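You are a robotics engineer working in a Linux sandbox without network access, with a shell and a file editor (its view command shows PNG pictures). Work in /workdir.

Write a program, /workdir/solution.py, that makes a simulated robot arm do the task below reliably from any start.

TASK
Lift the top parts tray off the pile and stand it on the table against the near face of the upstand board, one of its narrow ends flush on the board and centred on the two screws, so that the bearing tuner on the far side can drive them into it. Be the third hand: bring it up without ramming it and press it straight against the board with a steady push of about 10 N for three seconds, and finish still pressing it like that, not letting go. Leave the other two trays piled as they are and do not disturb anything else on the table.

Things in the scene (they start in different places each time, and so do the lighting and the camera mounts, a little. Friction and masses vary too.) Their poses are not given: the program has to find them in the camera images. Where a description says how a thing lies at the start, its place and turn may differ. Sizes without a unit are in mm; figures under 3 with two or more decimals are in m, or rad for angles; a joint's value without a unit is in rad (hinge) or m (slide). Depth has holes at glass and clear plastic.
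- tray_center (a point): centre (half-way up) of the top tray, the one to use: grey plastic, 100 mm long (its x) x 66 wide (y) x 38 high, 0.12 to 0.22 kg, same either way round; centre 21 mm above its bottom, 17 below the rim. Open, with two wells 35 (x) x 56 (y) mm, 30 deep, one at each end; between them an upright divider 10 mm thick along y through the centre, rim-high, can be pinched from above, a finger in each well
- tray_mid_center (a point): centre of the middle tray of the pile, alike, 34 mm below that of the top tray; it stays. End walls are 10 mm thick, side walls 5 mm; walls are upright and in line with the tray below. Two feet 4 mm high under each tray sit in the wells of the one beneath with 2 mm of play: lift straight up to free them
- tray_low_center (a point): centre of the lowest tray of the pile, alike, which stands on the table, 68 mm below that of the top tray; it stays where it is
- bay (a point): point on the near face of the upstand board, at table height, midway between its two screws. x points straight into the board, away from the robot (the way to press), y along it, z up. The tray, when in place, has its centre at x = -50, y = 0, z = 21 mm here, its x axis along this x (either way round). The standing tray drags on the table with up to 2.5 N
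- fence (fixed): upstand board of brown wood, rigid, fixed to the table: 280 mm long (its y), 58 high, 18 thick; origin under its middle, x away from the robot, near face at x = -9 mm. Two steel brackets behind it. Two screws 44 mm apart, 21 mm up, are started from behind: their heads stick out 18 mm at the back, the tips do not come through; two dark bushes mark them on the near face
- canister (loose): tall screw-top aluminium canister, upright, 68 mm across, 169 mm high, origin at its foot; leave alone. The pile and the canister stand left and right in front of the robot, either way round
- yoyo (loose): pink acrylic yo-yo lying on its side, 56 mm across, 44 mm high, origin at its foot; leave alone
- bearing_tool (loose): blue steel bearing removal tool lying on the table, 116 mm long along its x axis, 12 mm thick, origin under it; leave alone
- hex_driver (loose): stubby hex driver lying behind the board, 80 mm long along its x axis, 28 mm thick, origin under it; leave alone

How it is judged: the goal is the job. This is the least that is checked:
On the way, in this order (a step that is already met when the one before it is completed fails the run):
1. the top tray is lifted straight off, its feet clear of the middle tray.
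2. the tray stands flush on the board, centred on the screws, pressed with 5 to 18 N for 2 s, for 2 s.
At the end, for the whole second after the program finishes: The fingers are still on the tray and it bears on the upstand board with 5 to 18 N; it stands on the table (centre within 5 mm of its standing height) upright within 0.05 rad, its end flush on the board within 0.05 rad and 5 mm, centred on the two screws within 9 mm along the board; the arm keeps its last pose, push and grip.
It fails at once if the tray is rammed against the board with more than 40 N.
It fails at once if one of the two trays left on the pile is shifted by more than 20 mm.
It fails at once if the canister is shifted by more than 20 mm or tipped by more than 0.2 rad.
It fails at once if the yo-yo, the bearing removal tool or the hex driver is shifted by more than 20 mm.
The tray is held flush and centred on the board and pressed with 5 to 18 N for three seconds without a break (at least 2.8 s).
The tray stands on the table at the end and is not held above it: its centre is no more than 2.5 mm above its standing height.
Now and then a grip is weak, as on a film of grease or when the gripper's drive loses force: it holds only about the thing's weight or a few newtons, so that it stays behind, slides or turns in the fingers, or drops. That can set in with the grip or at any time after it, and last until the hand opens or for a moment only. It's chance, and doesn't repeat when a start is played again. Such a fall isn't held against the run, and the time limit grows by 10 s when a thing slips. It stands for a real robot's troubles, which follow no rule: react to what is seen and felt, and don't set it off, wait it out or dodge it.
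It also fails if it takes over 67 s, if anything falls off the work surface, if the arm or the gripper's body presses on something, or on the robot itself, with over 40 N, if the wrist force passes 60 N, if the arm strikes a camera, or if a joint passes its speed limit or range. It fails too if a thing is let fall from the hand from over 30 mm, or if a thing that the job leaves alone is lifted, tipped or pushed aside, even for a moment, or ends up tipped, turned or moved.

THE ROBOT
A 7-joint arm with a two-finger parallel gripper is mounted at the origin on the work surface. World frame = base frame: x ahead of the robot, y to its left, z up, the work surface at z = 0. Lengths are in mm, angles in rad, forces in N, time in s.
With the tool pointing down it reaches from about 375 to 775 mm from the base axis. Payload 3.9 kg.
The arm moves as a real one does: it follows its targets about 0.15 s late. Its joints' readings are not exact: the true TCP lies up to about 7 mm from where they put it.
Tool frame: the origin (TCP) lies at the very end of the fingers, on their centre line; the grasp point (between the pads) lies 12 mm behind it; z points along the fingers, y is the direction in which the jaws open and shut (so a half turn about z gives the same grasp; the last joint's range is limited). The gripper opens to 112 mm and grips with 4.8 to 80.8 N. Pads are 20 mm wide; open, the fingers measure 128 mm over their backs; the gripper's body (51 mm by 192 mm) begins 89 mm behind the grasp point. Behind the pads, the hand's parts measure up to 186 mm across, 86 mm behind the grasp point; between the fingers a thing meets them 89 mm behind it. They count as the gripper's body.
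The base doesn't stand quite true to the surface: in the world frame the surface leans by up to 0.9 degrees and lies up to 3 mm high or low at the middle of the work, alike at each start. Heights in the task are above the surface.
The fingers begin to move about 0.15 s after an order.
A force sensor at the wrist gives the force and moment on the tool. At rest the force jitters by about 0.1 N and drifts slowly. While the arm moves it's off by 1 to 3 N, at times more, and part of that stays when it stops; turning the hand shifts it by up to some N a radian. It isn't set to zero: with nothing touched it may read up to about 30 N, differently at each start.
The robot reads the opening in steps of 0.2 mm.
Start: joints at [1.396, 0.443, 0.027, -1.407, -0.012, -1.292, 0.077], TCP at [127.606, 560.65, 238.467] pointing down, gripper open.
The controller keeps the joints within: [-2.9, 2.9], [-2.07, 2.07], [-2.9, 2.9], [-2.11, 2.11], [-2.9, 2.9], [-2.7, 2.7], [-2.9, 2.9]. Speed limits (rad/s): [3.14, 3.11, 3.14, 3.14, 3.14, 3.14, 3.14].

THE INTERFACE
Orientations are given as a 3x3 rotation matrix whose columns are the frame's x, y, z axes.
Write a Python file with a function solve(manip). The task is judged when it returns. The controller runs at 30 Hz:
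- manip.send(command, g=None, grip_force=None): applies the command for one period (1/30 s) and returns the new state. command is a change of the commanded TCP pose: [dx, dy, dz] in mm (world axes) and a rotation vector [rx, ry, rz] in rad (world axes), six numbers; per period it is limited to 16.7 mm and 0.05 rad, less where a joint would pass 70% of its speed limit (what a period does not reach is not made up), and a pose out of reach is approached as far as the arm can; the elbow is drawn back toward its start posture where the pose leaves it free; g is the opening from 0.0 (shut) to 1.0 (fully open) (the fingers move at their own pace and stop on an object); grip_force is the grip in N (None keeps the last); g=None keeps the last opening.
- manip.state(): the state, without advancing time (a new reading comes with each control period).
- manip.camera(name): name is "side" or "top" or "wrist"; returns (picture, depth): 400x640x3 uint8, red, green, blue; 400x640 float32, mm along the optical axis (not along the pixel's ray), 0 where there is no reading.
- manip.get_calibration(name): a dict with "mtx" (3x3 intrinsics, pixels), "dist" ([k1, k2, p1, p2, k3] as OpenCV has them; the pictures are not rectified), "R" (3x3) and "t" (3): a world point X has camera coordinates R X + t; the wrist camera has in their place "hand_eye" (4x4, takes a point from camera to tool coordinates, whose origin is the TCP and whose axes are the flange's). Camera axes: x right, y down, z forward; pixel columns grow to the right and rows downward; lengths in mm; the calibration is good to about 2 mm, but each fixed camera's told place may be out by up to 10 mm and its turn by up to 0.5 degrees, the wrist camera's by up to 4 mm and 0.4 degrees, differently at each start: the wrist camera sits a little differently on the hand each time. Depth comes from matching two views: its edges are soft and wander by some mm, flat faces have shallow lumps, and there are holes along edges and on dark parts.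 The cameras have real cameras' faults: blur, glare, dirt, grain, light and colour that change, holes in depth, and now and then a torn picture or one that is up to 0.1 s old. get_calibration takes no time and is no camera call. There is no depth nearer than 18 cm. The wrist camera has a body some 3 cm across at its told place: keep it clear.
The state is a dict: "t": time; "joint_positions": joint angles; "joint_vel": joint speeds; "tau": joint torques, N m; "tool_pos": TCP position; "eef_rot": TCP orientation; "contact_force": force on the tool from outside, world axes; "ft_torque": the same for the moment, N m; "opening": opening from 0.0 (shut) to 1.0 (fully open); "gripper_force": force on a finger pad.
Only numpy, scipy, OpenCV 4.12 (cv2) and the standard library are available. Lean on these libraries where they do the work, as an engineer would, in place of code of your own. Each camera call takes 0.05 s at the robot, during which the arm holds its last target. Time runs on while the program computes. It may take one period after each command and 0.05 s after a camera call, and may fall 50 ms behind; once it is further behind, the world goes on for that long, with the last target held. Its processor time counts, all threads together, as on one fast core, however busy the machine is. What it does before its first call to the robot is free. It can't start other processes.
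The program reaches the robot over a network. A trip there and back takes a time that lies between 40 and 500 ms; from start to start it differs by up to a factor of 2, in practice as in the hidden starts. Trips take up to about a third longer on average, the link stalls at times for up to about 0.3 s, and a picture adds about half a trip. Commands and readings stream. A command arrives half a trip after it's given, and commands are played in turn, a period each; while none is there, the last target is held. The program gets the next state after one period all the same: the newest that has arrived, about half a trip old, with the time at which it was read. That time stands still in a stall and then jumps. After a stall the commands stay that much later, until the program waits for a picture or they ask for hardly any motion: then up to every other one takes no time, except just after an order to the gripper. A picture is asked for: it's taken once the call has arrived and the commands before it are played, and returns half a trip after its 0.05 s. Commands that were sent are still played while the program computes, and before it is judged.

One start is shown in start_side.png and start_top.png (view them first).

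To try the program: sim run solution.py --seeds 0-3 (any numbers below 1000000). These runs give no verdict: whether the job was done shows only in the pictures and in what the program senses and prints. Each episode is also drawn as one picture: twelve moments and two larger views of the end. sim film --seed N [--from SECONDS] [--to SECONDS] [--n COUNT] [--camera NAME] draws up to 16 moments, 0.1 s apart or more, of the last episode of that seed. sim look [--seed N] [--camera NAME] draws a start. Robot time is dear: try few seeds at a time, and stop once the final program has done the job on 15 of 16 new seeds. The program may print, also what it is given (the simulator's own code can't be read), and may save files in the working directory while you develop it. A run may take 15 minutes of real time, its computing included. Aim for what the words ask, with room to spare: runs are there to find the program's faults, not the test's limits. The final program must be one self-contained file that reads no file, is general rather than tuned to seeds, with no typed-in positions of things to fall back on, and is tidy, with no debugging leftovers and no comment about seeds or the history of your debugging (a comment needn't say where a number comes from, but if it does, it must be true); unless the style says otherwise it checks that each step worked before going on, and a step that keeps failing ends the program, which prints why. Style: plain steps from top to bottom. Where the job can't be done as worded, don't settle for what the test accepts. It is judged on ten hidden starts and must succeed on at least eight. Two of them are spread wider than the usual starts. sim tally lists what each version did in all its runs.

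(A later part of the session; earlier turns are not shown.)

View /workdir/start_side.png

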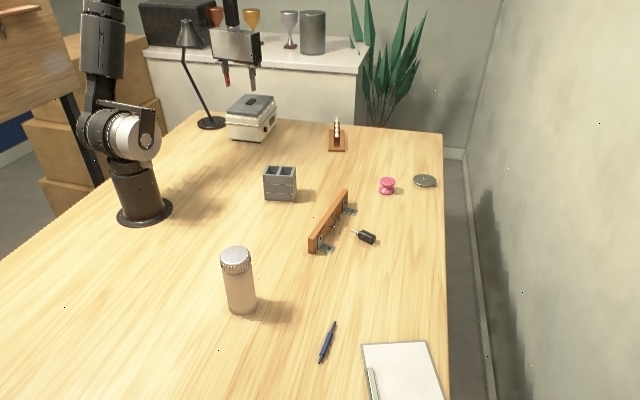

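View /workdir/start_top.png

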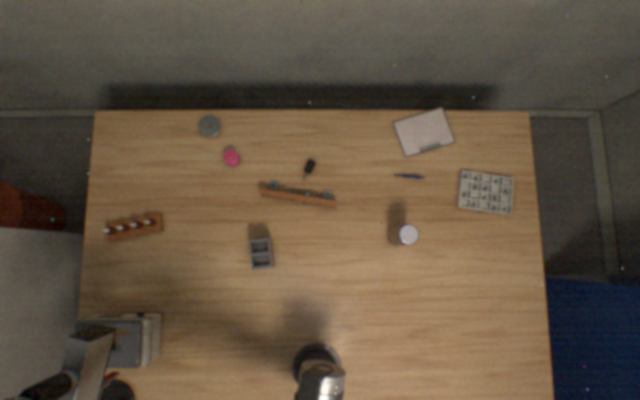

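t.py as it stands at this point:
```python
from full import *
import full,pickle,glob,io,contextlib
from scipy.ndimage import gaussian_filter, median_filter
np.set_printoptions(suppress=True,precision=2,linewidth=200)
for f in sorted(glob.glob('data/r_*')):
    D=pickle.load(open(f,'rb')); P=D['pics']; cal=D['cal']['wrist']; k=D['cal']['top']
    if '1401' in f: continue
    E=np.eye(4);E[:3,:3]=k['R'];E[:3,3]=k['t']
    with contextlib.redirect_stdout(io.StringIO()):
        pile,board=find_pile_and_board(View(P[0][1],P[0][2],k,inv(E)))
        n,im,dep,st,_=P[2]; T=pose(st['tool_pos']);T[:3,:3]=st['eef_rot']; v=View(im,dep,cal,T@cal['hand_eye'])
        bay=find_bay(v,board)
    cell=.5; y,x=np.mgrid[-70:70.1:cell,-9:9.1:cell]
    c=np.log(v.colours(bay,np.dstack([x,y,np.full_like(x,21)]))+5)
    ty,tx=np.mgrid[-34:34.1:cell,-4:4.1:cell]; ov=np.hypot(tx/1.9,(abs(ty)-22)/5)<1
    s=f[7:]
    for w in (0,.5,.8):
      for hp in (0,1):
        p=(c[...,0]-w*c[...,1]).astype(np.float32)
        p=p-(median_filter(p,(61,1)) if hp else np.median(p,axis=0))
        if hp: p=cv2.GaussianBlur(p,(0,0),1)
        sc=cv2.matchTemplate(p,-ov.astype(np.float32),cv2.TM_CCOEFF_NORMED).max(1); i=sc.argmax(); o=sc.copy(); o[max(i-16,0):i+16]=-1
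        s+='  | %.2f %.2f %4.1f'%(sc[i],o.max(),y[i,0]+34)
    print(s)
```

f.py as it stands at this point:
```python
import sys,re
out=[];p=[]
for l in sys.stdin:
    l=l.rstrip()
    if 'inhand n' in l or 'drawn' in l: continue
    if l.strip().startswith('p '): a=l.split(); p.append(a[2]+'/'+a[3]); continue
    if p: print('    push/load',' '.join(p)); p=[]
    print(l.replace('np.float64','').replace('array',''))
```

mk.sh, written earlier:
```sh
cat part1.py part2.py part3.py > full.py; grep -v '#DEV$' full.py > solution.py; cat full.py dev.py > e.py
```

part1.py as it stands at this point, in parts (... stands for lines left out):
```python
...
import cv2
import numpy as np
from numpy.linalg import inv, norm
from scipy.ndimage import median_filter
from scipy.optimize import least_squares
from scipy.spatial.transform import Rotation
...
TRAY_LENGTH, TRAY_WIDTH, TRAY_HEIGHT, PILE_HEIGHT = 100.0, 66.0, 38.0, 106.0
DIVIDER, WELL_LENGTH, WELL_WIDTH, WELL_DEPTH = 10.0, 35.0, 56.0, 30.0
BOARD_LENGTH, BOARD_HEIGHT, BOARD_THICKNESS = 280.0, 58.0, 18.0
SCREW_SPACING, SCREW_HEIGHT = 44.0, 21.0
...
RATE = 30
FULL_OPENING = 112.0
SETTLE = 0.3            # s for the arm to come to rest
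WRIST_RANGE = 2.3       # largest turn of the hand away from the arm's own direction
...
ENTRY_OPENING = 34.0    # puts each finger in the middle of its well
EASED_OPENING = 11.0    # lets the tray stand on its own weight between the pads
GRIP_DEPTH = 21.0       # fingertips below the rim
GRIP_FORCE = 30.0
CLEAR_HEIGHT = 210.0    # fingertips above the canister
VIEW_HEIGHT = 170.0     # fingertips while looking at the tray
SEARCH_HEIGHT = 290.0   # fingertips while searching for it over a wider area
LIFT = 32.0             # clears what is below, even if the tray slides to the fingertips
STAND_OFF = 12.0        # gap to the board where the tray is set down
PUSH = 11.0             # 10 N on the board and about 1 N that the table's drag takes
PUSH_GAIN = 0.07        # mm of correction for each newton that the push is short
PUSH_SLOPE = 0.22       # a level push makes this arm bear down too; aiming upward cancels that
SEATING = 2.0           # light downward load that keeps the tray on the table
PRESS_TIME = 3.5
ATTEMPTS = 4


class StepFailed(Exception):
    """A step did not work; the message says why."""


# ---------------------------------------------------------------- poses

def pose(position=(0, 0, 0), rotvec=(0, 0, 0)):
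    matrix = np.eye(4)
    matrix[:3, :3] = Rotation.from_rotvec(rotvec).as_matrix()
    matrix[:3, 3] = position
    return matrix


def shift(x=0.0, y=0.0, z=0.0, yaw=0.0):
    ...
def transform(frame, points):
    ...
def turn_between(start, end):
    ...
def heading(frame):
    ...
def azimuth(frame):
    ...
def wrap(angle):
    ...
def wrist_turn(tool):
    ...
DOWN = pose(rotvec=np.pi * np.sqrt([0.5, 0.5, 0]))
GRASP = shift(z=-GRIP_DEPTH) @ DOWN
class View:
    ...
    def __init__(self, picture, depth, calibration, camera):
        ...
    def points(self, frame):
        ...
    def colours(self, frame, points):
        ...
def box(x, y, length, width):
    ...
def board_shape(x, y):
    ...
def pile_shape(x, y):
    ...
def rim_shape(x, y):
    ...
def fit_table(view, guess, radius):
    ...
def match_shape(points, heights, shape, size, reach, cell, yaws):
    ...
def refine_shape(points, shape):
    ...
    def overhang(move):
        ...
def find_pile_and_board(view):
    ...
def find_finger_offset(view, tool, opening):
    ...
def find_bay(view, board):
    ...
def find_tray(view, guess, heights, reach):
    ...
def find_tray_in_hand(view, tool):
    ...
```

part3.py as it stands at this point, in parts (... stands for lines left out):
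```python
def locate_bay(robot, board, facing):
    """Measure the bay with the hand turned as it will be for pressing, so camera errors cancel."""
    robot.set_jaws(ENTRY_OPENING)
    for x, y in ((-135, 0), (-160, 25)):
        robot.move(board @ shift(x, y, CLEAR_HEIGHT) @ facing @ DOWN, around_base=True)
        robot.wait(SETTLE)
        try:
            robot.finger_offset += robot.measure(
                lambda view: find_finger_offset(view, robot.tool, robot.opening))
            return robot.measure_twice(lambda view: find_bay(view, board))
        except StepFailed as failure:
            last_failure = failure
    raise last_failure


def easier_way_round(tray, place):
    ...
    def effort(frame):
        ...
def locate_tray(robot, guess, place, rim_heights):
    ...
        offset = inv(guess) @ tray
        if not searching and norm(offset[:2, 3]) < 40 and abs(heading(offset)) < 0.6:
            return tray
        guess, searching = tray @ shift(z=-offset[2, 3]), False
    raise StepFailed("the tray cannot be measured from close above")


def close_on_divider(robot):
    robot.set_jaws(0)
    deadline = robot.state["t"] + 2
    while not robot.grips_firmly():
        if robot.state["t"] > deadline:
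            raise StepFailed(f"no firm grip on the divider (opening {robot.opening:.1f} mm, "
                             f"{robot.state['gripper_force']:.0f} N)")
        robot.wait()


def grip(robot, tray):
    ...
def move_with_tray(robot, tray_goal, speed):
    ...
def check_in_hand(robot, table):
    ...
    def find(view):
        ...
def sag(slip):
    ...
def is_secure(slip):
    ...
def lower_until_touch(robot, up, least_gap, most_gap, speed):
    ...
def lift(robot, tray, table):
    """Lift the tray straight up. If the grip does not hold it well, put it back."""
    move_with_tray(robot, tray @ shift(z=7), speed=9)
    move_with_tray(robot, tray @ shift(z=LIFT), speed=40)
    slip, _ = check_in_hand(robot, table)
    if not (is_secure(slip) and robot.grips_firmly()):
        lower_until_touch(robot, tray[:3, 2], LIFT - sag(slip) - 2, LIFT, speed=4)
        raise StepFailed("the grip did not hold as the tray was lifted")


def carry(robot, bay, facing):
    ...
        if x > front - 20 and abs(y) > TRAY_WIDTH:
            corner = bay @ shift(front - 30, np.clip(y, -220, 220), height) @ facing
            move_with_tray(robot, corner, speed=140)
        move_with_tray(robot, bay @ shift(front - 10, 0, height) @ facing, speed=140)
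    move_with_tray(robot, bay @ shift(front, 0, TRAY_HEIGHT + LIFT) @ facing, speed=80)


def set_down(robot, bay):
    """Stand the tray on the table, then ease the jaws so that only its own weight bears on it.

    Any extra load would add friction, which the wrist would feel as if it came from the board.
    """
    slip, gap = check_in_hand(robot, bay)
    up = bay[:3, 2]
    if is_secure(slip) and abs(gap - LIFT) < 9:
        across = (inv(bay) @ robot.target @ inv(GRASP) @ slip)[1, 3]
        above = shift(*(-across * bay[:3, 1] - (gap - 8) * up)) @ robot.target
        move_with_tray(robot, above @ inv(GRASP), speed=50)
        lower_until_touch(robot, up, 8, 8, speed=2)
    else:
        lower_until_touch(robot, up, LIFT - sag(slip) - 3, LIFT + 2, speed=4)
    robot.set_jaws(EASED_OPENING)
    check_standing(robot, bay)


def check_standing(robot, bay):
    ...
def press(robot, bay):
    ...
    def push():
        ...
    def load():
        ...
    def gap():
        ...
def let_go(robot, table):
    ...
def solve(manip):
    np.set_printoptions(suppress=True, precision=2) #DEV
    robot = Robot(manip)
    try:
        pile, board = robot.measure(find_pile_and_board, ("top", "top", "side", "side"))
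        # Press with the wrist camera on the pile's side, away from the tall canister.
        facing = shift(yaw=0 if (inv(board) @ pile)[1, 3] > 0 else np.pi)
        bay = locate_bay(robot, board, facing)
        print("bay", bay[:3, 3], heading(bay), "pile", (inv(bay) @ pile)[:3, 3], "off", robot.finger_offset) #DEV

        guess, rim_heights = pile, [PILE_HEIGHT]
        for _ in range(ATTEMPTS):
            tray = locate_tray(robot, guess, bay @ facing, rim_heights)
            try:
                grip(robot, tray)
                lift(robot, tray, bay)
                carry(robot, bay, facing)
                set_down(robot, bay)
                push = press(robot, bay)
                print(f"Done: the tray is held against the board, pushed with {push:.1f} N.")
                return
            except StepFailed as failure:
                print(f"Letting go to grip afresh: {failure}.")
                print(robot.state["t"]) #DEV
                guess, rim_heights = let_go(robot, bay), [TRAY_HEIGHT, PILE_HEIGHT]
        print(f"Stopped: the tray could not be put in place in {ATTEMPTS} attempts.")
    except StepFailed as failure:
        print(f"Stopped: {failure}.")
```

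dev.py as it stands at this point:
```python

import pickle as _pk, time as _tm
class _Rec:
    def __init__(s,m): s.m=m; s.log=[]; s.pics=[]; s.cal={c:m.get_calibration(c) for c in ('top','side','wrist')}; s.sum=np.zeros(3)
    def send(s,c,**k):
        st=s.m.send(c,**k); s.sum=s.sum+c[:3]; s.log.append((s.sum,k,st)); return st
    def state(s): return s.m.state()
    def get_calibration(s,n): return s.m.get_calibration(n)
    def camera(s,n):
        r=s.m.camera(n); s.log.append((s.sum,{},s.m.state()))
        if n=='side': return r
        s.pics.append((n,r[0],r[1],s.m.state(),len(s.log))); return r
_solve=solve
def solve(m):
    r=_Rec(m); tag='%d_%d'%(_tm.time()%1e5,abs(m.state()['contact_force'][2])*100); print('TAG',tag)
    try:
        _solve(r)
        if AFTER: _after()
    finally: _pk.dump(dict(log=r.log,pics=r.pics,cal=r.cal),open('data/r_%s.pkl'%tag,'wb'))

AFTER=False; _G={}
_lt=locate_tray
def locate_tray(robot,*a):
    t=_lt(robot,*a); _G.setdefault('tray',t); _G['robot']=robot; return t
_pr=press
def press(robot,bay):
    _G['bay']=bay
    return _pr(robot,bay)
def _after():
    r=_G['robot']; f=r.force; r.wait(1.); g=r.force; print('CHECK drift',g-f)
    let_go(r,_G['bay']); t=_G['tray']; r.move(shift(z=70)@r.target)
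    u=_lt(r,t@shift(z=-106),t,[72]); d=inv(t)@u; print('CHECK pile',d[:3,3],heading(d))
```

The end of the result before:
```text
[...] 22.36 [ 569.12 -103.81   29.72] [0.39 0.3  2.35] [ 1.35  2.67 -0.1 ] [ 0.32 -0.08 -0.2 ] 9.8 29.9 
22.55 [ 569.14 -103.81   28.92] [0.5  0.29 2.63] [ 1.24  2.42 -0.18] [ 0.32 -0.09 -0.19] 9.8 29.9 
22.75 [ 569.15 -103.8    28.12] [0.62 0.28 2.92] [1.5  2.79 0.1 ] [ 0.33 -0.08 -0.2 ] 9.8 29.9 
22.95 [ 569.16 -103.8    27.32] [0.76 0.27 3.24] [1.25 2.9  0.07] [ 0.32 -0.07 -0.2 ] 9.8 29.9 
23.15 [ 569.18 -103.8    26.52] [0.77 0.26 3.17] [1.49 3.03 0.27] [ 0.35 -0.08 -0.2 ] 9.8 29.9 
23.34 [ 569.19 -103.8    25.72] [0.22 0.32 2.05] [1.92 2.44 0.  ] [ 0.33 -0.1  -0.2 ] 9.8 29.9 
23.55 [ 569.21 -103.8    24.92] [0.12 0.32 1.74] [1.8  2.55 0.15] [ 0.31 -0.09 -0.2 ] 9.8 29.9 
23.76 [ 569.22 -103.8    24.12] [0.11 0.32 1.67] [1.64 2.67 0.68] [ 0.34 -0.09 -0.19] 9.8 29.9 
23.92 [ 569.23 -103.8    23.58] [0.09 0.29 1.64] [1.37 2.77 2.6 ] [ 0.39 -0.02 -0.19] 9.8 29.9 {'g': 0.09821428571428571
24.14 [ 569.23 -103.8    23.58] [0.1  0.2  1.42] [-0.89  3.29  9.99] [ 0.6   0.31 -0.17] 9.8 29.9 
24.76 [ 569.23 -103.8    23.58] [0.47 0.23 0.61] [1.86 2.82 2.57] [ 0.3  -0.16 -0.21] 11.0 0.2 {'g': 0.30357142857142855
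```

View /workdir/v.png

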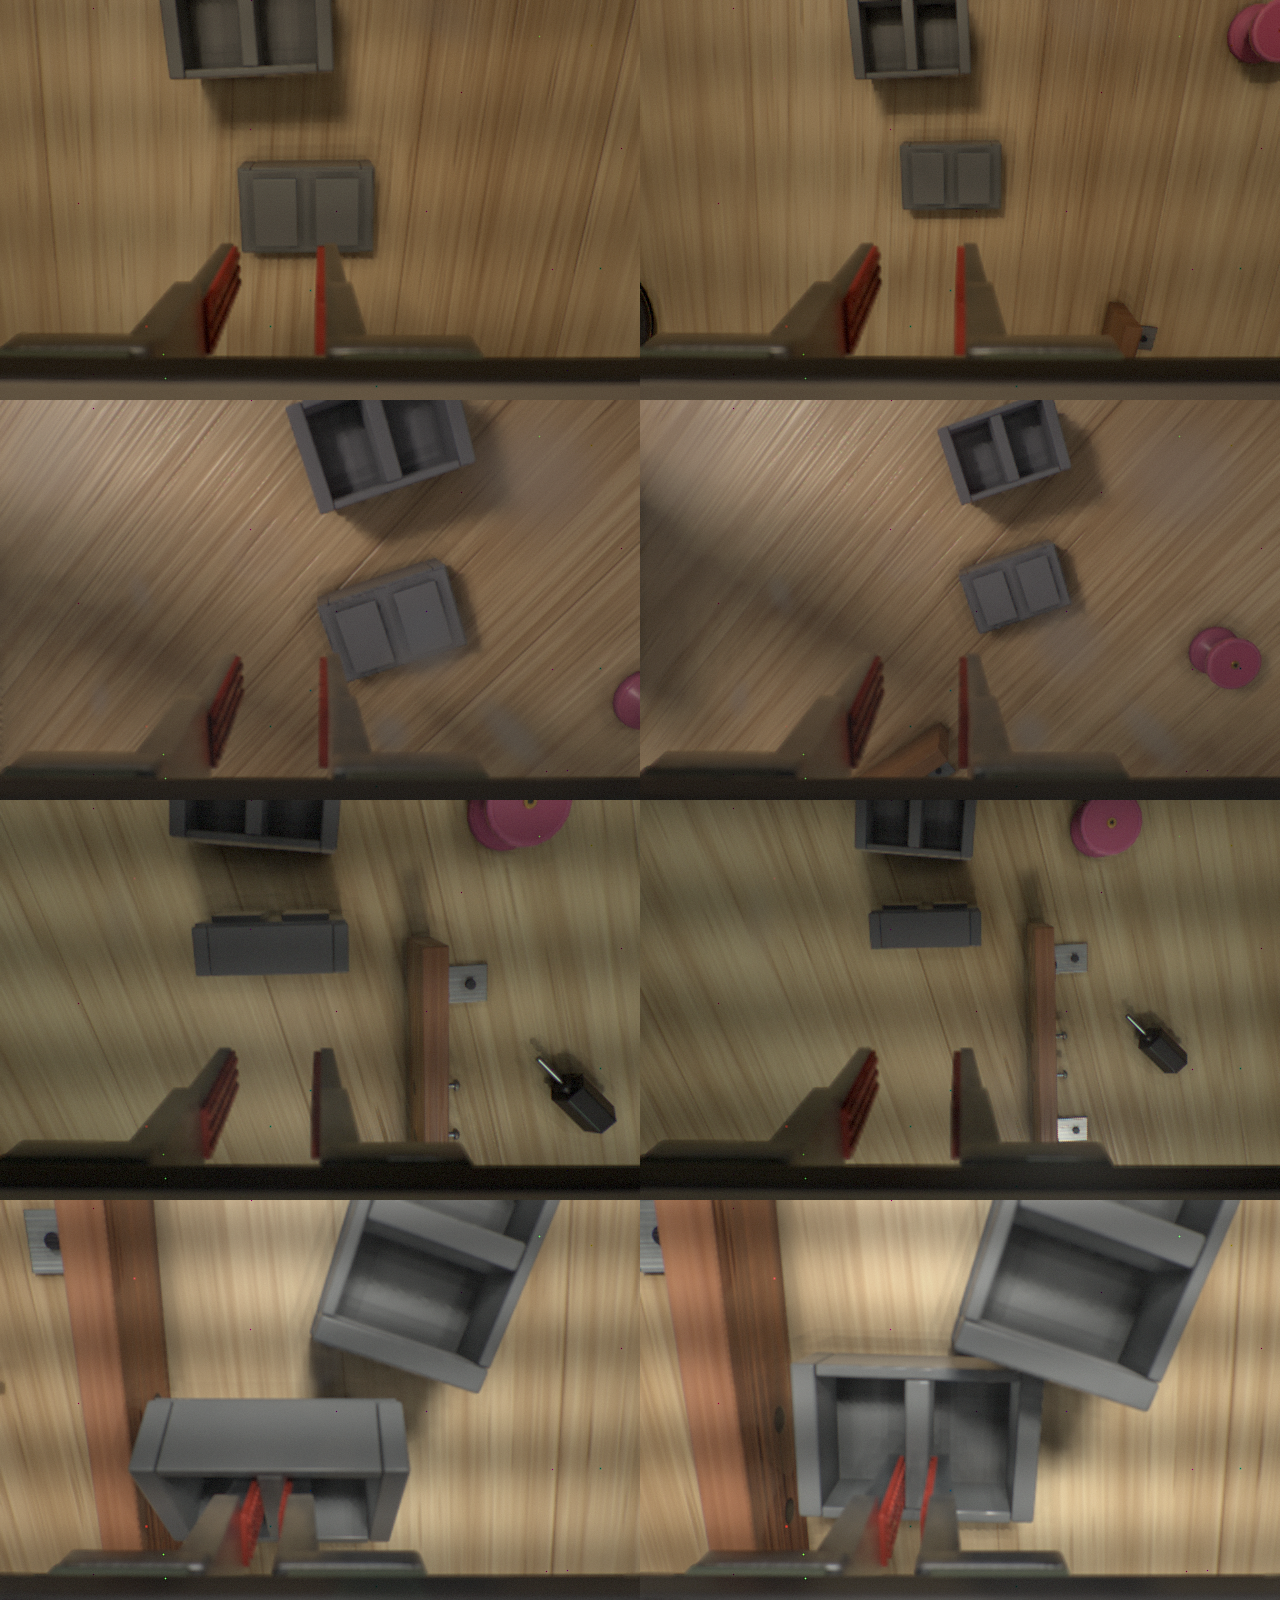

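```bash
cd /workdir; cat > t.py <<'E'
from full import *
import full,pickle,glob,io,contextlib
np.set_printoptions(suppress=True,precision=1,linewidth=200)
def V(p,cal):
    n,im,dep,st,_=p; T=pose(st['tool_pos']);T[:3,:3]=st['eef_rot']; return View(im,dep,cal,T@cal['hand_eye'])
for f in sorted(glob.glob('data/r_*')):
    D=pickle.load(open(f,'rb')); P=D['pics']; cal=D['cal']['wrist']; k=D['cal']['top']
    if '1401' in f: continue
    E=np.eye(4);E[:3,:3]=k['R'];E[:3,3]=k['t']
    with contextlib.redirect_stdout(io.StringIO()):
        pile,board=find_pile_and_board(View(P[0][1],P[0][2],k,inv(E)))
        bay=find_bay(V(P[2],cal),board); t=find_tray(V(P[5],cal),pile,[106],40)
    d=inv(bay)@t; C=transform(d,np.array([[50,33,0],[50,-33,0],[-50,-33,0],[-50,33,0.]]))[:,:2]
    print(f[7:],'world',t[:2,3],'bay',bay[:2,3],'rel',d[:2,3],'%.2f'%heading(d),C.tolist() if 0 else C.ravel())
    if '536' in f:
        for p in P[10:13]:
            try: u=inv(bay)@find_tray(V(p,cal),t@shift(z=-106),[72],60); print(p[3]['t'],u[:3,3],heading(u))
            except StepFailed as e: print(e)
E
python3 t.py; sim film --seed 16 --from 15.5 --to 18 --n 9 --camera side; sim look --seed 16 --camera top
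```

```text
14343129.pkl world [ 527.1 -298.7] bay [677.8 -23.7] rel [ -89.2 -299.3] 1.21 [-102.5 -240.8  -40.7 -264.1  -75.9 -357.7 -137.7 -334.4]
14343130.pkl world [ 459.7 -195.3] bay [640.5  28.7] rel [-128.9 -256. ] 2.60 [-188.8 -258.4 -154.7 -201.9  -69.1 -253.7 -103.2 -310.1]
14343131.pkl world [ 467.6 -342.3] bay [693.6 155.3] rel [-331.2 -433.1] 0.05 [-283.  -397.4 -279.4 -463.3 -379.3 -468.7 -382.9 -402.8]
14507_125.pkl world [433.6 410.5] bay [612.3  76. ] rel [-197.1  323.6] 2.32 [-255.3  337.7 -207.1  382.7 -138.9  309.6 -187.1  264.6]
14507_197.pkl world [368.6 214.5] bay [663.3 125.2] rel [-300.7   59.1] 0.70 [-283.8  116.5 -241.2   66.1 -317.6    1.6 -360.2   52. ]
14507_725.pkl world [529.1 384.8] bay [552.9  39.9] rel [ 29.3 344.6] 0.09 [ 76.  382.2  82.2 316.5 -17.3 307.1 -23.5 372.8]
14507_87.pkl world [ 396.9 -357.1] bay [667.6 149.1] rel [-199.4 -536.5] 2.74 [-258.3 -547.4 -232.6 -486.7 -140.5 -525.6 -166.2 -586.4]
14574_515.pkl world [350.5 436. ] bay [522.2 -69.1] rel [-280.2  453.2] 1.37 [-302.7  508.8 -238.   495.8 -257.7  397.7 -322.4  410.7]
14575_284.pkl world [ 397.4 -246.7] bay [600.4 -11. ] rel [-159.3 -265.1] 2.29 [-217.1 -249.3 -167.5 -205.8 -101.6 -281.  -151.2 -324.5]
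14575_626.pkl world [379.7 273.5] bay [710.8  43.5] rel [-294.   274.3] 2.73 [-353.   264.2 -326.5  324.7 -234.9  284.5 -261.5  224. ]
14575_864.pkl world [ 487.1 -180.3] bay [ 652.4 -117.4] rel [-149.4  -90.6] 2.50 [-209.2  -87.4 -169.9  -34.3  -89.6  -93.9 -128.9 -146.9]
14603_549.pkl world [ 443.4 -360. ] bay [674.1 -33.5] rel [-187.4 -352.3] 2.21 [-243.7 -332.1 -190.9 -292.5 -131.  -372.6 -183.8 -412.1]
14716_515.pkl world [350.6 435.9] bay [522.2 -69.1] rel [-280.9  452.6] 1.38 [-303.7  508.  -238.9  495.4 -258.   397.3 -322.8  409.9]
14716_725.pkl world [529.  385.1] bay [553.   40.4] rel [ 28.4 344.6] 0.10 [ 74.9 382.4  81.4 316.7 -18.1 306.8 -24.6 372.5]
14717_231.pkl world [377.1 387.2] bay [604.6 -94.1] rel [-135.1  514.6] 1.75 [-176.4  558.  -111.4  569.7  -93.7  471.3 -158.7  459.6]
14717_385.pkl world [444.3 261. ] bay [564.4  82. ] rel [-155.6  148.1] 2.53 [-215.5  149.7 -177.6  203.8  -95.7  146.4 -133.6   92.4]
14844_386.pkl world [371.1 330.5] bay [600. -78.] rel [-254.2  392.2] 0.18 [-210.9  433.6 -199.2  368.6 -297.6  350.9 -309.3  415.8]
14844_536.pkl world [ 512.1 -160.2] bay [ 632.1 -108.1] rel [-113.9  -60.6] 1.54 [-145.2   -9.5  -79.2  -11.7  -82.5 -111.6 -148.5 -109.5]
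tray 72 0.12848259508609772
no upright tray is seen
tray 72 0.4214754104614258
no upright tray is seen
tray 72 0.4070499837398529
no upright tray is seen
14844_61.pkl world [408.1 365.5] bay [533.6 -39.3] rel [-203.7  371.4] 1.24 [-218.9  429.3 -156.4  408.1 -188.5  313.4 -251.   334.6]
14844_957.pkl world [514.2 409.1] bay [557.4 147.9] rel [-98.2 246.9] 3.00 [-152.2  221.  -143.2  286.4  -44.1  272.7  -53.2  207.3]
picture: /workdir/pics/part_0_16.png
picture: /workdir/pics/look_7.png
```

View /workdir/pics/part_0_16.png

```bash
cd /workdir; ls pics; python3 - <<'E'
import pickle,cv2,numpy as np
P=pickle.load(open('data/r_14844_536.pkl','rb'))['pics']; print([round(p[3]['t'],1) for p in P])
I=[P[i][1][...,::-1] for i in (0,2,5,6,11,-1)]
cv2.imwrite('v.png',np.vstack([np.hstack(I[:3]),np.hstack(I[3:])]))
E
```

View /workdir/v.png

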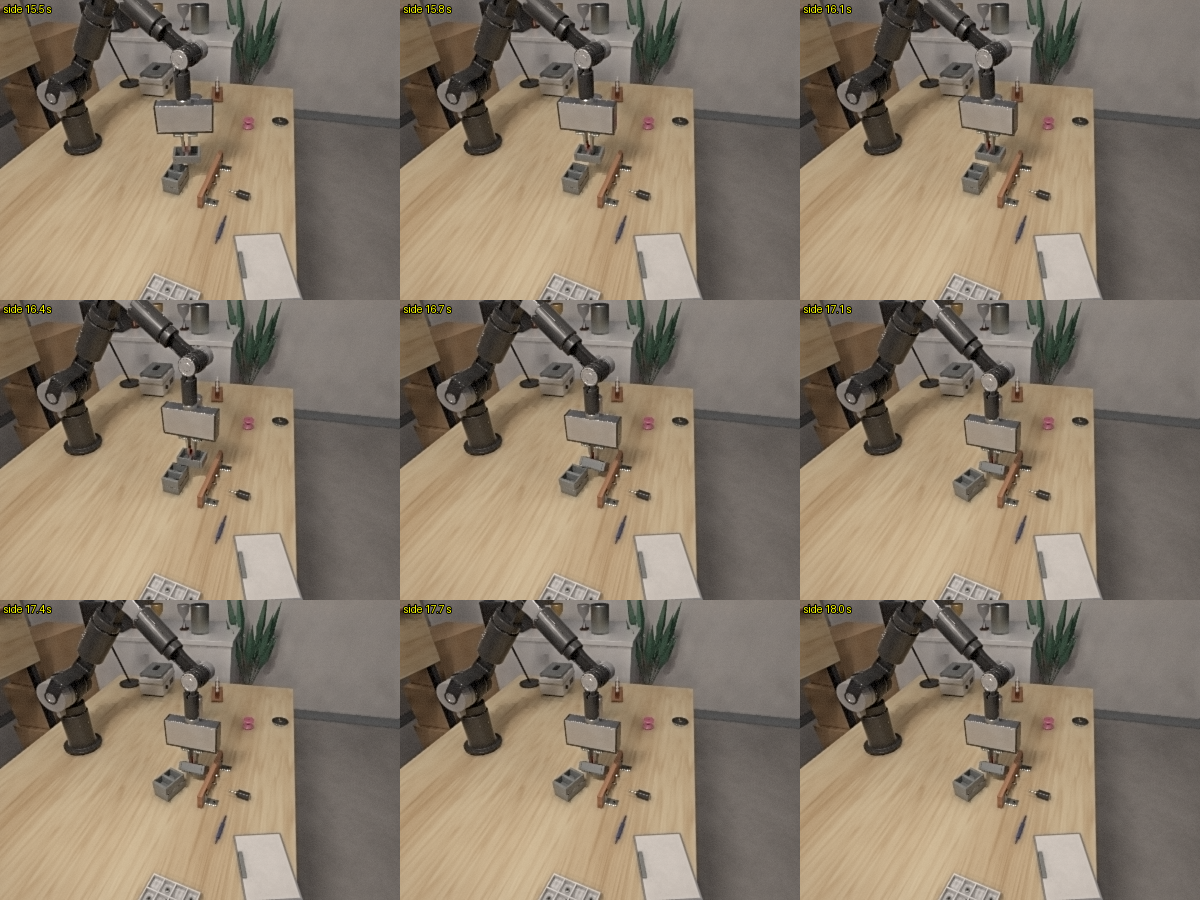

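```text
film_12_1.png
film_12_2.png
film_12_3.png
film_12_4.png
film_16_5.png
film_16_6.png
film_16_7.png
film_16_8.png
film_21_10.png
film_21_11.png
film_21_12.png
film_21_13.png
film_21_9.png
film_25_11.png
film_25_14.png
film_25_15.png
film_25_8.png
film_29_16.png
film_29_17.png
film_29_18.png
film_29_19.png
film_3_0.png
film_3_1.png
film_3_2.png
film_6_0.png
film_6_1.png
film_6_8.png
film_8_0.png
film_8_8.png
look_1.png
look_2.png
look_3.png
look_4.png
look_5.png
look_6.png
look_7.png
part_0_16.png
[0.2, 4.7, 4.9, 5.2, 7.8, 8.1, 14.0, 17.5, 17.7, 17.9, 24.7, 27.9, 28.2, 34.5, 35.7, 39.3, 49.4]
```

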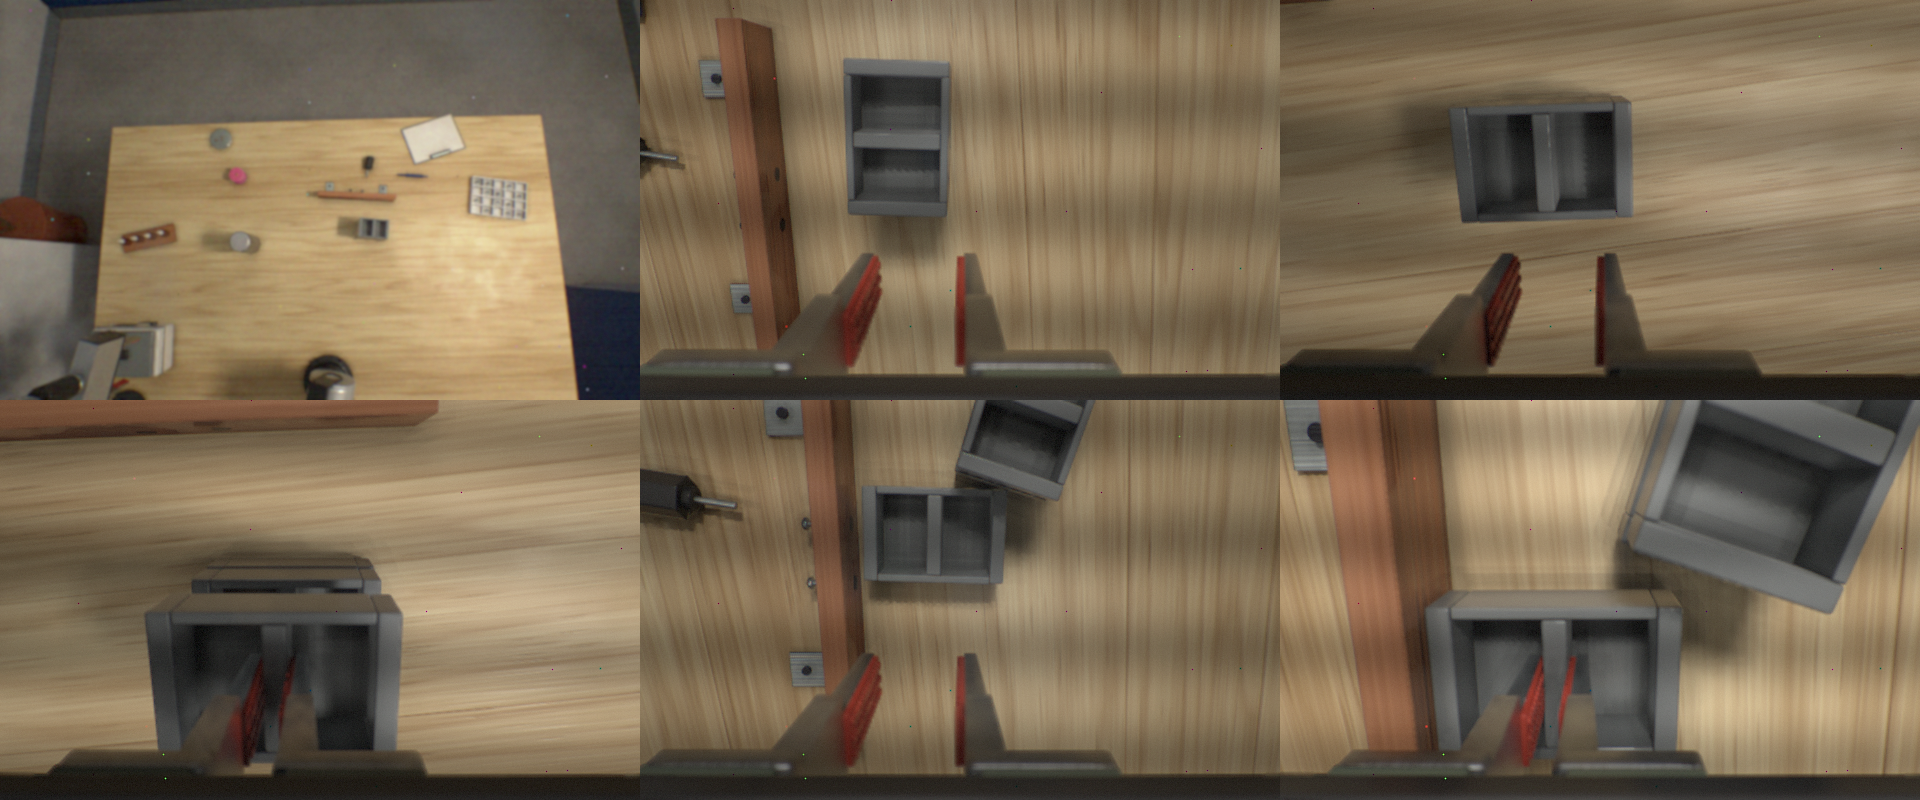

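```bash
cd /workdir; cat > sv.py <<'E'
def solve(m):
    np.set_printoptions(suppress=True,precision=0)
    r=Robot(m); v=r.look('top'); pile,board=find_pile_and_board(v); bay=board@shift(-9)
    p=v.points(bay); w=transform(bay,p); p=p[(p[:,2]>150)&(p[:,2]<190)&(w[:,0]>270)&(abs(w[:,1])<540)]
    c=np.median(p,axis=0); d=inv(bay)@pile
    print('bay',bay[:2,3],'%.2f'%heading(bay),'pile',pile[:2,3],'rel',d[:2,3],'can',transform(bay,c)[:2],'rel',c[:2],len(p))
E
cat part1.py part2.py sv.py > e3.py; sim run e3.py --seeds 100-139 | grep -E "^seed.*ran|coarse|bay|Error|Failed" | cut -c1-150 | sed -E 's/: ran.*//; s/(0\.[0-9]{2})[0-9]+/\1/g' | paste - - -
```

```text
seed 100	    coarse 0.79 0.90	    bay [576. 107.] -0.24 pile [490. 310.] rel [-132.  177.] can [ 464. -328.] rel [  -5. -450.] 290
seed 101	    coarse 0.82 0.80	    bay [ 676. -120.] 0.04 pile [ 585. -280.] rel [ -97. -156.] can [410. 295.] rel [-247.  425.] 348
seed 102	    coarse 0.88 0.92	    bay [566. -84.] -0.12 pile [ 415. -295.] rel [-125. -228.] can [481. 285.] rel [-126.  357.] 293
seed 103	    coarse 0.78 0.78	    bay [646.  88.] 0.20 pile [515. 235.] rel [-99. 170.] can [ 480. -277.] rel [-233. -324.] 285
seed 104	    coarse 0.80 0.83	    bay [661.   2.] -0.20 pile [405. 280.] rel [-306.  222.] can [1231.  -47.] rel [569.  65.] 2846
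seed 105	    coarse 0.82 0.90	    bay [596. 110.] -0.00 pile [ 400. -365.] rel [-196. -475.] can [433. 300.] rel [-161.  191.] 300
seed 106	    coarse 0.84 0.80	    bay [696. -25.] -0.04 pile [430. 365.] rel [-281.  379.] can [1246.  -99.] rel [554. -53.] 2105
seed 107	    coarse 0.83 0.78	    bay [706. -91.] 0.12 pile [ 410. -365.] rel [-327. -237.] can [445. 249.] rel [-217.  368.] 292
seed 108	    coarse 0.77 0.85	    bay [621.  41.] -0.08 pile [ 550. -330.] rel [ -41. -375.] can [401. 292.] rel [-239.  232.] 330
seed 109	    coarse 0.79 0.81	    bay [681.   6.] -0.08 pile [570. 215.] rel [-127.  200.] can [ 418. -286.] rel [-237. -313.] 303
seed 110	    coarse 0.78 0.86	    bay [586. -50.] 0.00 pile [425. 420.] rel [-161.  470.] can [1237.  -80.] rel [652. -30.] 2647
seed 111	    coarse 0.78 0.84	    bay [556.  14.] 0.08 pile [445. 255.] rel [-91. 249.] can [1251.  -73.] rel [ 687. -143.] 2735
seed 112	    coarse 0.80 0.84	    bay [596. 162.] -0.24 pile [490. 230.] rel [-119.   41.] can [ 472. -245.] rel [ -22. -424.] 300
seed 113	    coarse 0.86 0.86	    bay [616.  25.] 0.04 pile [ 540. -165.] rel [ -84. -186.] can [453. 305.] rel [-150.  287.] 280
seed 114	    coarse 0.74 0.82	    bay [571. -66.] 0.12 pile [335. 340.] rel [-186.  431.] can [ 462. -322.] rel [-137. -242.] 329
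seed 115	    coarse 0.79 0.86	    bay [586.  34.] 0.16 pile [ 390. -335.] rel [-252. -333.] can [1231.  109.] rel [651. -30.] 2786
seed 116	    coarse 0.84 0.86	    bay [666.  68.] 0.20 pile [ 420. -350.] rel [-324. -361.] can [451. 295.] rel [-165.  265.] 322
seed 117	    coarse 0.77 0.84	    bay [571.  71.] -0.08 pile [ 530. -340.] rel [  -8. -413.] can [1248.   71.] rel [675.  55.] 2786
seed 118	    coarse 0.91 0.82	    bay [676. -44.] -0.12 pile [ 375. -210.] rel [-279. -201.] can [436. 235.] rel [-270.  248.] 305
seed 119	    coarse 0.88 0.80	    bay [706. -28.] -0.20 pile [495. 295.] rel [-271.  275.] can [ 452. -278.] rel [-199. -294.] 323
seed 120	    coarse 0.86 0.76	    bay [ 666. -126.] 0.08 pile [400. 220.] rel [-238.  366.] can [ 503. -320.] rel [-176. -182.] 268
seed 121	    coarse 0.74 0.82	    bay [651.  40.] 0.04 pile [ 355. -340.] rel [-311. -367.] can [433. 288.] rel [-207.  256.] 311
seed 122	    coarse 0.80 0.82	    bay [601. -64.] -0.16 pile [495. 270.] rel [-158.  312.] can [ 489. -294.] rel [ -74. -245.] 269
seed 123	    coarse 0.78 0.90	    bay [571. -34.] -0.12 pile [ 575. -310.] rel [  37. -274.] can [1309.   74.] rel [722. 196.] 2122
seed 124	    coarse 0.76 0.89	    bay [616.  74.] 0.12 pile [405. 385.] rel [-172.  334.] can [ 480. -281.] rel [-175. -337.] 318
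seed 125	    coarse 0.84 0.86	    bay [626. 106.] -0.16 pile [ 370. -220.] rel [-201. -363.] can [1246.   63.] rel [620.  56.] 2817
seed 126	    coarse 0.85 0.88	    bay [591. -22.] 0.24 pile [445. 195.] rel [-90. 246.] can [ 429. -311.] rel [-226. -242.] 273
seed 127	    coarse 0.72 0.90	    bay [561.  43.] 0.20 pile [435. 430.] rel [-47. 404.] can [ 437. -347.] rel [-196. -358.] 283
seed 128	    coarse 0.87 0.82	    bay [701. -90.] -0.04 pile [425. 235.] rel [-289.  313.] can [ 411. -288.] rel [-280. -210.] 299
seed 129	    coarse 0.82 0.85	    bay [551.  68.] 0.20 pile [ 595. -200.] rel [ -10. -272.] can [445. 352.] rel [-47. 299.] 344
seed 130	    coarse 0.80 0.87	    bay [ 546. -100.] -0.04 pile [380. 410.] rel [-186.  503.] can [ 443. -361.] rel [ -91. -264.] 304
seed 131	    coarse 0.84 0.82	    bay [671. -39.] -0.16 pile [445. 305.] rel [-278.  303.] can [ 425. -267.] rel [-206. -263.] 295
seed 132	    coarse 0.79 0.81	    bay [686. -12.] 0.20 pile [540. 305.] rel [-80. 340.] can [1302.  -70.] rel [ 595. -180.] 2724
seed 133	    coarse 0.75 0.83	    bay [631. -50.] 0.04 pile [ 525. -340.] rel [-118. -285.] can [1260.   57.] rel [635.  82.] 2521
seed 134	    coarse 0.76 0.85	    bay [591. -61.] 0.12 pile [465. 415.] rel [-68. 488.] can [ 457. -336.] rel [-165. -258.] 292
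seed 135	    coarse 0.82 0.82	    bay [681.  -2.] 0.24 pile [355. 300.] rel [-245.  371.] can [1305.  -98.] rel [ 584. -242.] 2804
seed 136	    coarse 0.84 0.84	    bay [706.  -4.] -0.08 pile [ 505. -185.] rel [-186. -196.] can [518. 322.] rel [-211.  311.] 300
seed 137	    coarse 0.85 0.80	    bay [681.  55.] 0.04 pile [340. 250.] rel [-333.  209.] can [ 432. -287.] rel [-261. -331.] 321
seed 138	    coarse 0.89 0.78	    bay [631. 103.] 0.24 pile [ 430. -220.] rel [-272. -266.] can [507. 307.] rel [-70. 227.] 314
seed 139	    coarse 0.89 0.88	    bay [586. -48.] -0.20 pile [ 430. -205.] rel [-122. -185.] can [515. 259.] rel [-129.  287.] 243
```

```bash
cd /workdir; python3 - <<'E'
def sub(s,a,b,n=1):
    assert s.count(a)==n,(a,s.count(a)); return s.replace(a,b)
def between(s,a,b,new):
    i=s.index(a); j=s.index(b,i); return s[:i]+new+s[j:]
s=open('part1.py').read()
s=sub(s,"STAND_OFF = 12.0        # gap to the board where the tray is set down","STAND_OFF = 12.0        # gap to the board where the tray is set down, if the pile leaves room")
s=sub(s,'''    """A step did not work; the message says why."""
''','''    """A step did not work; the message says why."""


class Blocked(Exception):
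    """The tray cannot be put in place without disturbing something."""
''')
open('part1.py','w').write(s)
s=open('part3.py').read()
s=sub(s,"def close_on_divider",'''def plan_landing(pile, bay, facing):
    """Where to set the tray down in front of the board, and the room around it there."""
    corners = np.array([[1, 1, 0], [1, -1, 0], [-1, -1, 0], [-1, 1, 0]])
    corners = transform(inv(bay) @ pile, corners * (TRAY_LENGTH / 2, TRAY_WIDTH / 2, 0))
    x, y, _ = np.linspace(corners, np.roll(corners, 1, axis=0), 100).reshape(-1, 3).T

    def room(gap):
        lane = TRAY_LENGTH + gap
        return min(gap, box(x + lane / 2, y, lane, TRAY_WIDTH).min())

    gap = max(np.arange(STAND_OFF, 0, -1), key=room)
    print("landing", gap, room(gap)) #DEV
    if room(gap) < 2:
        raise Blocked("the pile stands where the tray has to go, and it must not be moved")
    return bay @ shift(-TRAY_LENGTH / 2 - gap, z=TRAY_HEIGHT) @ facing, room(gap)


def close_on_divider''')
s=sub(s,'''"""Lift the tray straight up. If the grip does not hold it well, put it back."""''','''"""Lift the tray straight up and return its slip. If the grip is poor, put it back."""''')
s=sub(s,'''        raise StepFailed("the grip did not hold as the tray was lifted")
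''','''        raise StepFailed("the grip did not hold as the tray was lifted")
    return slip
''')
s=between(s,"def carry","def set_down",'''def carry(robot, bay, landing, room):
    """Bring the tray over its landing place, around the board's end, and lower it most of the way."""
    tray = robot.target @ inv(GRASP)
    offset = inv(landing) @ tray
    if norm(offset[:2, 3]) > room or abs(heading(offset)) > 0.05:
        x, y, z = (inv(bay) @ tray)[:3, 3]
        height = PILE_HEIGHT + LIFT
        if z < height - 15:
            move_with_tray(robot, tray @ shift(z=height - z), speed=100)
        above = landing @ shift(z=height - TRAY_HEIGHT)
        if x > -80 and abs(y) > TRAY_WIDTH:
            detour = -30 * bay[:3, 0] + np.clip(y, -220, 220) * bay[:3, 1]
            move_with_tray(robot, shift(*detour) @ above, speed=170)
        move_with_tray(robot, above, speed=170)
        robot.wait(SETTLE)
    free, start = robot.force, robot.target
    if robot.move(landing @ shift(z=LIFT) @ GRASP, speed=np.clip(7 * room, 20, 80),
                  stop=lambda: robot.force[2] - free[2] > 10):
        robot.move(start, speed=60)
        raise Blocked("the tray met something on its way down to the table")


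''')
s=sub(s,'''    """Stand the tray on the table, then''','''    """Stand the tray on the table, then''')
s=between(s,"        guess, rim_heights = pile,","    except StepFailed as failure:\n        print(f\"Stopped: {",'''        tray = locate_tray(robot, pile, bay @ facing, [PILE_HEIGHT])
        landing, room = plan_landing(tray, bay, facing)

        for attempts_left in reversed(range(ATTEMPTS)):
            try:
                grip(robot, tray)
                slip = lift(robot, tray, bay)
                carry(robot, bay, landing @ shift(y=-slip[1, 3]), room)
                set_down(robot, bay)
                push = press(robot, bay)
                print(f"Done: the tray is held against the board, pushed with {push:.1f} N.")
                return
            except StepFailed as failure:
                if not attempts_left:
                    raise
                print(f"Gripping afresh: {failure}.")
                print(robot.state["t"]) #DEV
                below = let_go(robot, bay)
                tray = locate_tray(robot, below, landing, [TRAY_HEIGHT, PILE_HEIGHT])
''')
s=sub(s,"    except StepFailed as failure:\n        print(f\"Stopped: {","    except (StepFailed, Blocked) as failure:\n        print(f\"Stopped: {")
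open('part3.py','w').write(s)
s=open('dev.py').read(); s=sub(s,"AFTER=False","AFTER=True"); s=sub(s,"if AFTER: _after()","if AFTER and 'bay' in _G: _after()"); open('dev.py','w').write(s)
E
sh mk.sh; sim run e.py --seeds 16,112,10,123,129 | python3 f.py
```

```text
seed 16: ran (9.38 s, 0.22 s of it while the program computed)
  peaks (forces smoothed over 0.04 s; joint_speed as a share of its limit): {'wrist_N': 0.72, 'joint_speed': 0.41}
  printed:
    TAG 15081_536
    coarse 0.8694281578063965 0.8492282629013062
    bushes 0.8246064782142639 1.0 17.0
    bushes 0.8248267769813538 1.0 17.0
    bay [ 631.48 -108.08    1.84] -0.07733813108151692 pile [-120.95  -76.49    0.65] off -0.6561162112274339
    tray 106.0 0.7684366703033447
    tray 106.0 0.7494056820869446
    landing 1.0 -20.684938113902312
    Stopped: the pile stands where the tray has to go, and it must not be moved.
seed 112: ran (7.22 s, 0.26 s of it while the program computed)
  peaks (forces smoothed over 0.04 s; joint_speed as a share of its limit): {'wrist_N': 1.02, 'joint_speed': 0.41}
  printed:
    TAG 15081_761
    coarse 0.8009012937545776 0.8498492240905762
    bushes 0.7888953685760498 1.5 3.0
    bushes 0.755668044090271 1.5 2.5
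    bay [597.95 164.31  -3.32] -0.2348652537572862 pile [-120.18   38.86    7.51] off 1.9523176081599807
    tray 106.0 0.7670480608940125
    tray 106.0 0.776175856590271
    landing 1.0 -26.06585528995972
    Stopped: the pile stands where the tray has to go, and it must not be moved.
seed 10: ran (36.06 s, 0.33 s of it while the program computed)
  peaks (forces smoothed over 0.04 s; joint_speed as a share of its limit): {'wrist_N': 25.06, 'joint_speed': 0.27}
  printed:
    TAG 15082_864
    coarse 0.8969061374664307 0.8348567485809326
    bushes 0.8764549493789673 1.0 12.0
    bushes 0.8749141097068787 1.0 12.0
    bay [ 650.07 -116.98    0.71] -0.17645009926297894 pile [-155.69  -96.83   -7.59] off -2.4116401241381213
    tray 106.0 0.7381887435913086
    tray 106.0 0.7466224431991577
    landing 12.0 12.0
    grip at 10.1167 [  0.1   -0.24 -20.38]
    in hand 12.9083 (([ 0.  , -0.38, -0.23]), (0.004), (99.52))
    in hand 16.1667 (([ 0.  , -0.18, -0.23]), (0.003), (34.2))
    touched True 19.0083 [0.09 0.01 1.95]
    in hand 19.7917 (([-0.  , -0.23,  0.46]), (0.0), (-0.66))
    standing [-62.33   0.39  36.03] [0.79 1.81] 3.1415636290192173
    slide 19.7917
    contact 23.6667 0.31407452811811254 4.620276131455729
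    push/load 7.6/-1.4 7.9/1.2 8.9/2.5 9.2/2.2 9.4/2.4 9.7/2.4 10.1/2.4 10.1/2.3 10.2/2.2 10.4/2.2 10.4/2.2 10.4/2.3 10.5/2.3 10.8/2.2 10.6/2.3 10.5/2.4 10.4/2.0 9.8/0.9
    in hand 28.8583 (([ 0.  , -0.46, -0.81]), (0.004), (-0.12))
    standing [-50.73   0.17  35.84] [8.55 6.45] 3.1406226125944947
    end 28.8583 [-10.08   2.98   1.1 ] 0.9028724107151902
    Done: the tray is held against the board, pushed with 10.4 N.
    CHECK drift [ 0.2   0.15 -0.23]
    tray 72 0.7295535802841187
    tray 72 0.700966477394104
    CHECK pile [  0.13  -0.34 -33.62] -0.0015462969382332057
seed 123: ran (39.01 s, 0.42 s of it while the program computed)
  peaks (forces smoothed over 0.04 s; joint_speed as a share of its limit): {'wrist_N': 19.68, 'joint_speed': 0.24}
  printed:
    TAG 15081_564
    coarse 0.7825877666473389 0.903326153755188
    bushes 0.8616275191307068 1.5 -2.5
    bushes 0.8691356182098389 1.5 -2.5
    bay [566.08 -35.55   2.2 ] -0.15742024086014197 pile [  51.64 -269.67  -10.84] off -0.47981457475853
    tray 106.0 0.7494291663169861
    tray 106.0 0.7610955238342285
    landing 12.0 12.0
    grip at 10.6583 [ -0.02  -0.29 -20.58]
    in hand 13.5333 (([-0.  , -0.58, -0.25]), (-0.001), (99.8))
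    in hand 18.1333 (([ 0.  , -0.57, -0.25]), (-0.001), (33.75))
    touched True 21.0167 [-0.41 -0.28  2.47]
    in hand 21.8583 (([ 0.  , -0.5 ,  0.39]), (-0.004), (-0.11))
    standing [-62.27   0.16  36.44] [ 0.58 -2.79] -3.1415060179714653
    slide 21.8583
    contact 26.2583 -0.5857846745009283 4.8162329265719475
    push/load 6.9/-1.0 8.4/-2.0 9.4/1.5 9.6/1.7 9.8/1.8 10.0/1.7 10.2/2.0 10.7/1.8 10.7/1.7 10.9/1.8 10.9/1.9 10.6/1.6 10.6/1.7 10.7/1.7 10.7/1.7 10.6/1.6 10.8/1.8 10.9/1.6 10.7/1.8
    in hand 31.5083 (([ 0.  , -0.88, -0.92]), (0.004), (-0.13))
    standing [-49.83   0.42  36.29] [7.83 6.11] 3.140720222186109
    end 31.5083 [-9.96  5.34  1.65] -0.01373904614388266
    Done: the tray is held against the board, pushed with 10.6 N.
    CHECK drift [ 0.06  0.03 -0.2 ]
    tray 72 0.714275598526001
    tray 72 0.7083158493041992
    CHECK pile [ -0.12  -0.29 -33.65] 0.0006869281091549858
seed 129: ran (36.76 s, 0.33 s of it while the program computed)
  peaks (forces smoothed over 0.04 s; joint_speed as a share of its limit): {'wrist_N': 23.05, 'joint_speed': 0.32}
  printed:
    TAG 15092_568
    coarse 0.8279628753662109 0.8553937077522278
    bushes 0.8817901015281677 1.0 -3.0
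    bushes 0.8842964768409729 1.0 -3.0
    bay [563.34  67.61  -3.67] 0.1944908982813474 pile [ -20.44 -268.65   12.55] off -1.8757685309584486
    tray 106.0 0.7468156218528748
    tray 106.0 0.7487379312515259
    landing 12.0 12.0
    grip at 9.9583 [ -0.26  -0.16 -20.42]
    in hand 12.725 (([-0.  , -0.33, -0.11]), (-0.005), (100.45))
    in hand 16.9917 (([-0.  , -0.35, -0.04]), (-0.004), (32.82))
    touched True 19.5917 [-0.82  0.63  3.52]
    in hand 20.3583 (([ 0.  , -0.66,  0.53]), (-0.004), (-0.1))
    standing [-61.64   0.66  37.95] [-0.33 -2.72] 3.141479896925133
    slide 20.3583
    contact 24.225 0.7013623298782932 4.823387947527711
    push/load 6.7/-0.6 7.9/-2.1 9.0/1.3 9.5/1.6 9.9/1.5 9.9/1.8 9.9/1.6 10.3/1.6 10.6/1.9 10.8/2.1 10.5/2.2 10.5/2.1 10.7/2.7 10.5/4.4 10.6/4.8 10.6/4.7 10.6/4.6 10.6/4.9 10.5/4.7 10.6/4.7
    in hand 29.3917 (([ 0.  , -0.87, -0.58]), (0.003), (-0.11))
    standing [-51.12   0.8   37.77] [8.28 4.1 ] -3.1415292953711096
    end 29.3917 [-10.39  -1.79   4.6 ] 1.2914980978187032
    Done: the tray is held against the board, pushed with 10.4 N.
    CHECK drift [-0.08 -0.04 -0.05]
    tray 72 0.6994732022285461
    tray 72 0.741036057472229
    CHECK pile [ -0.24  -0.35 -34.05] 0.0006842322080488471
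5 run
```

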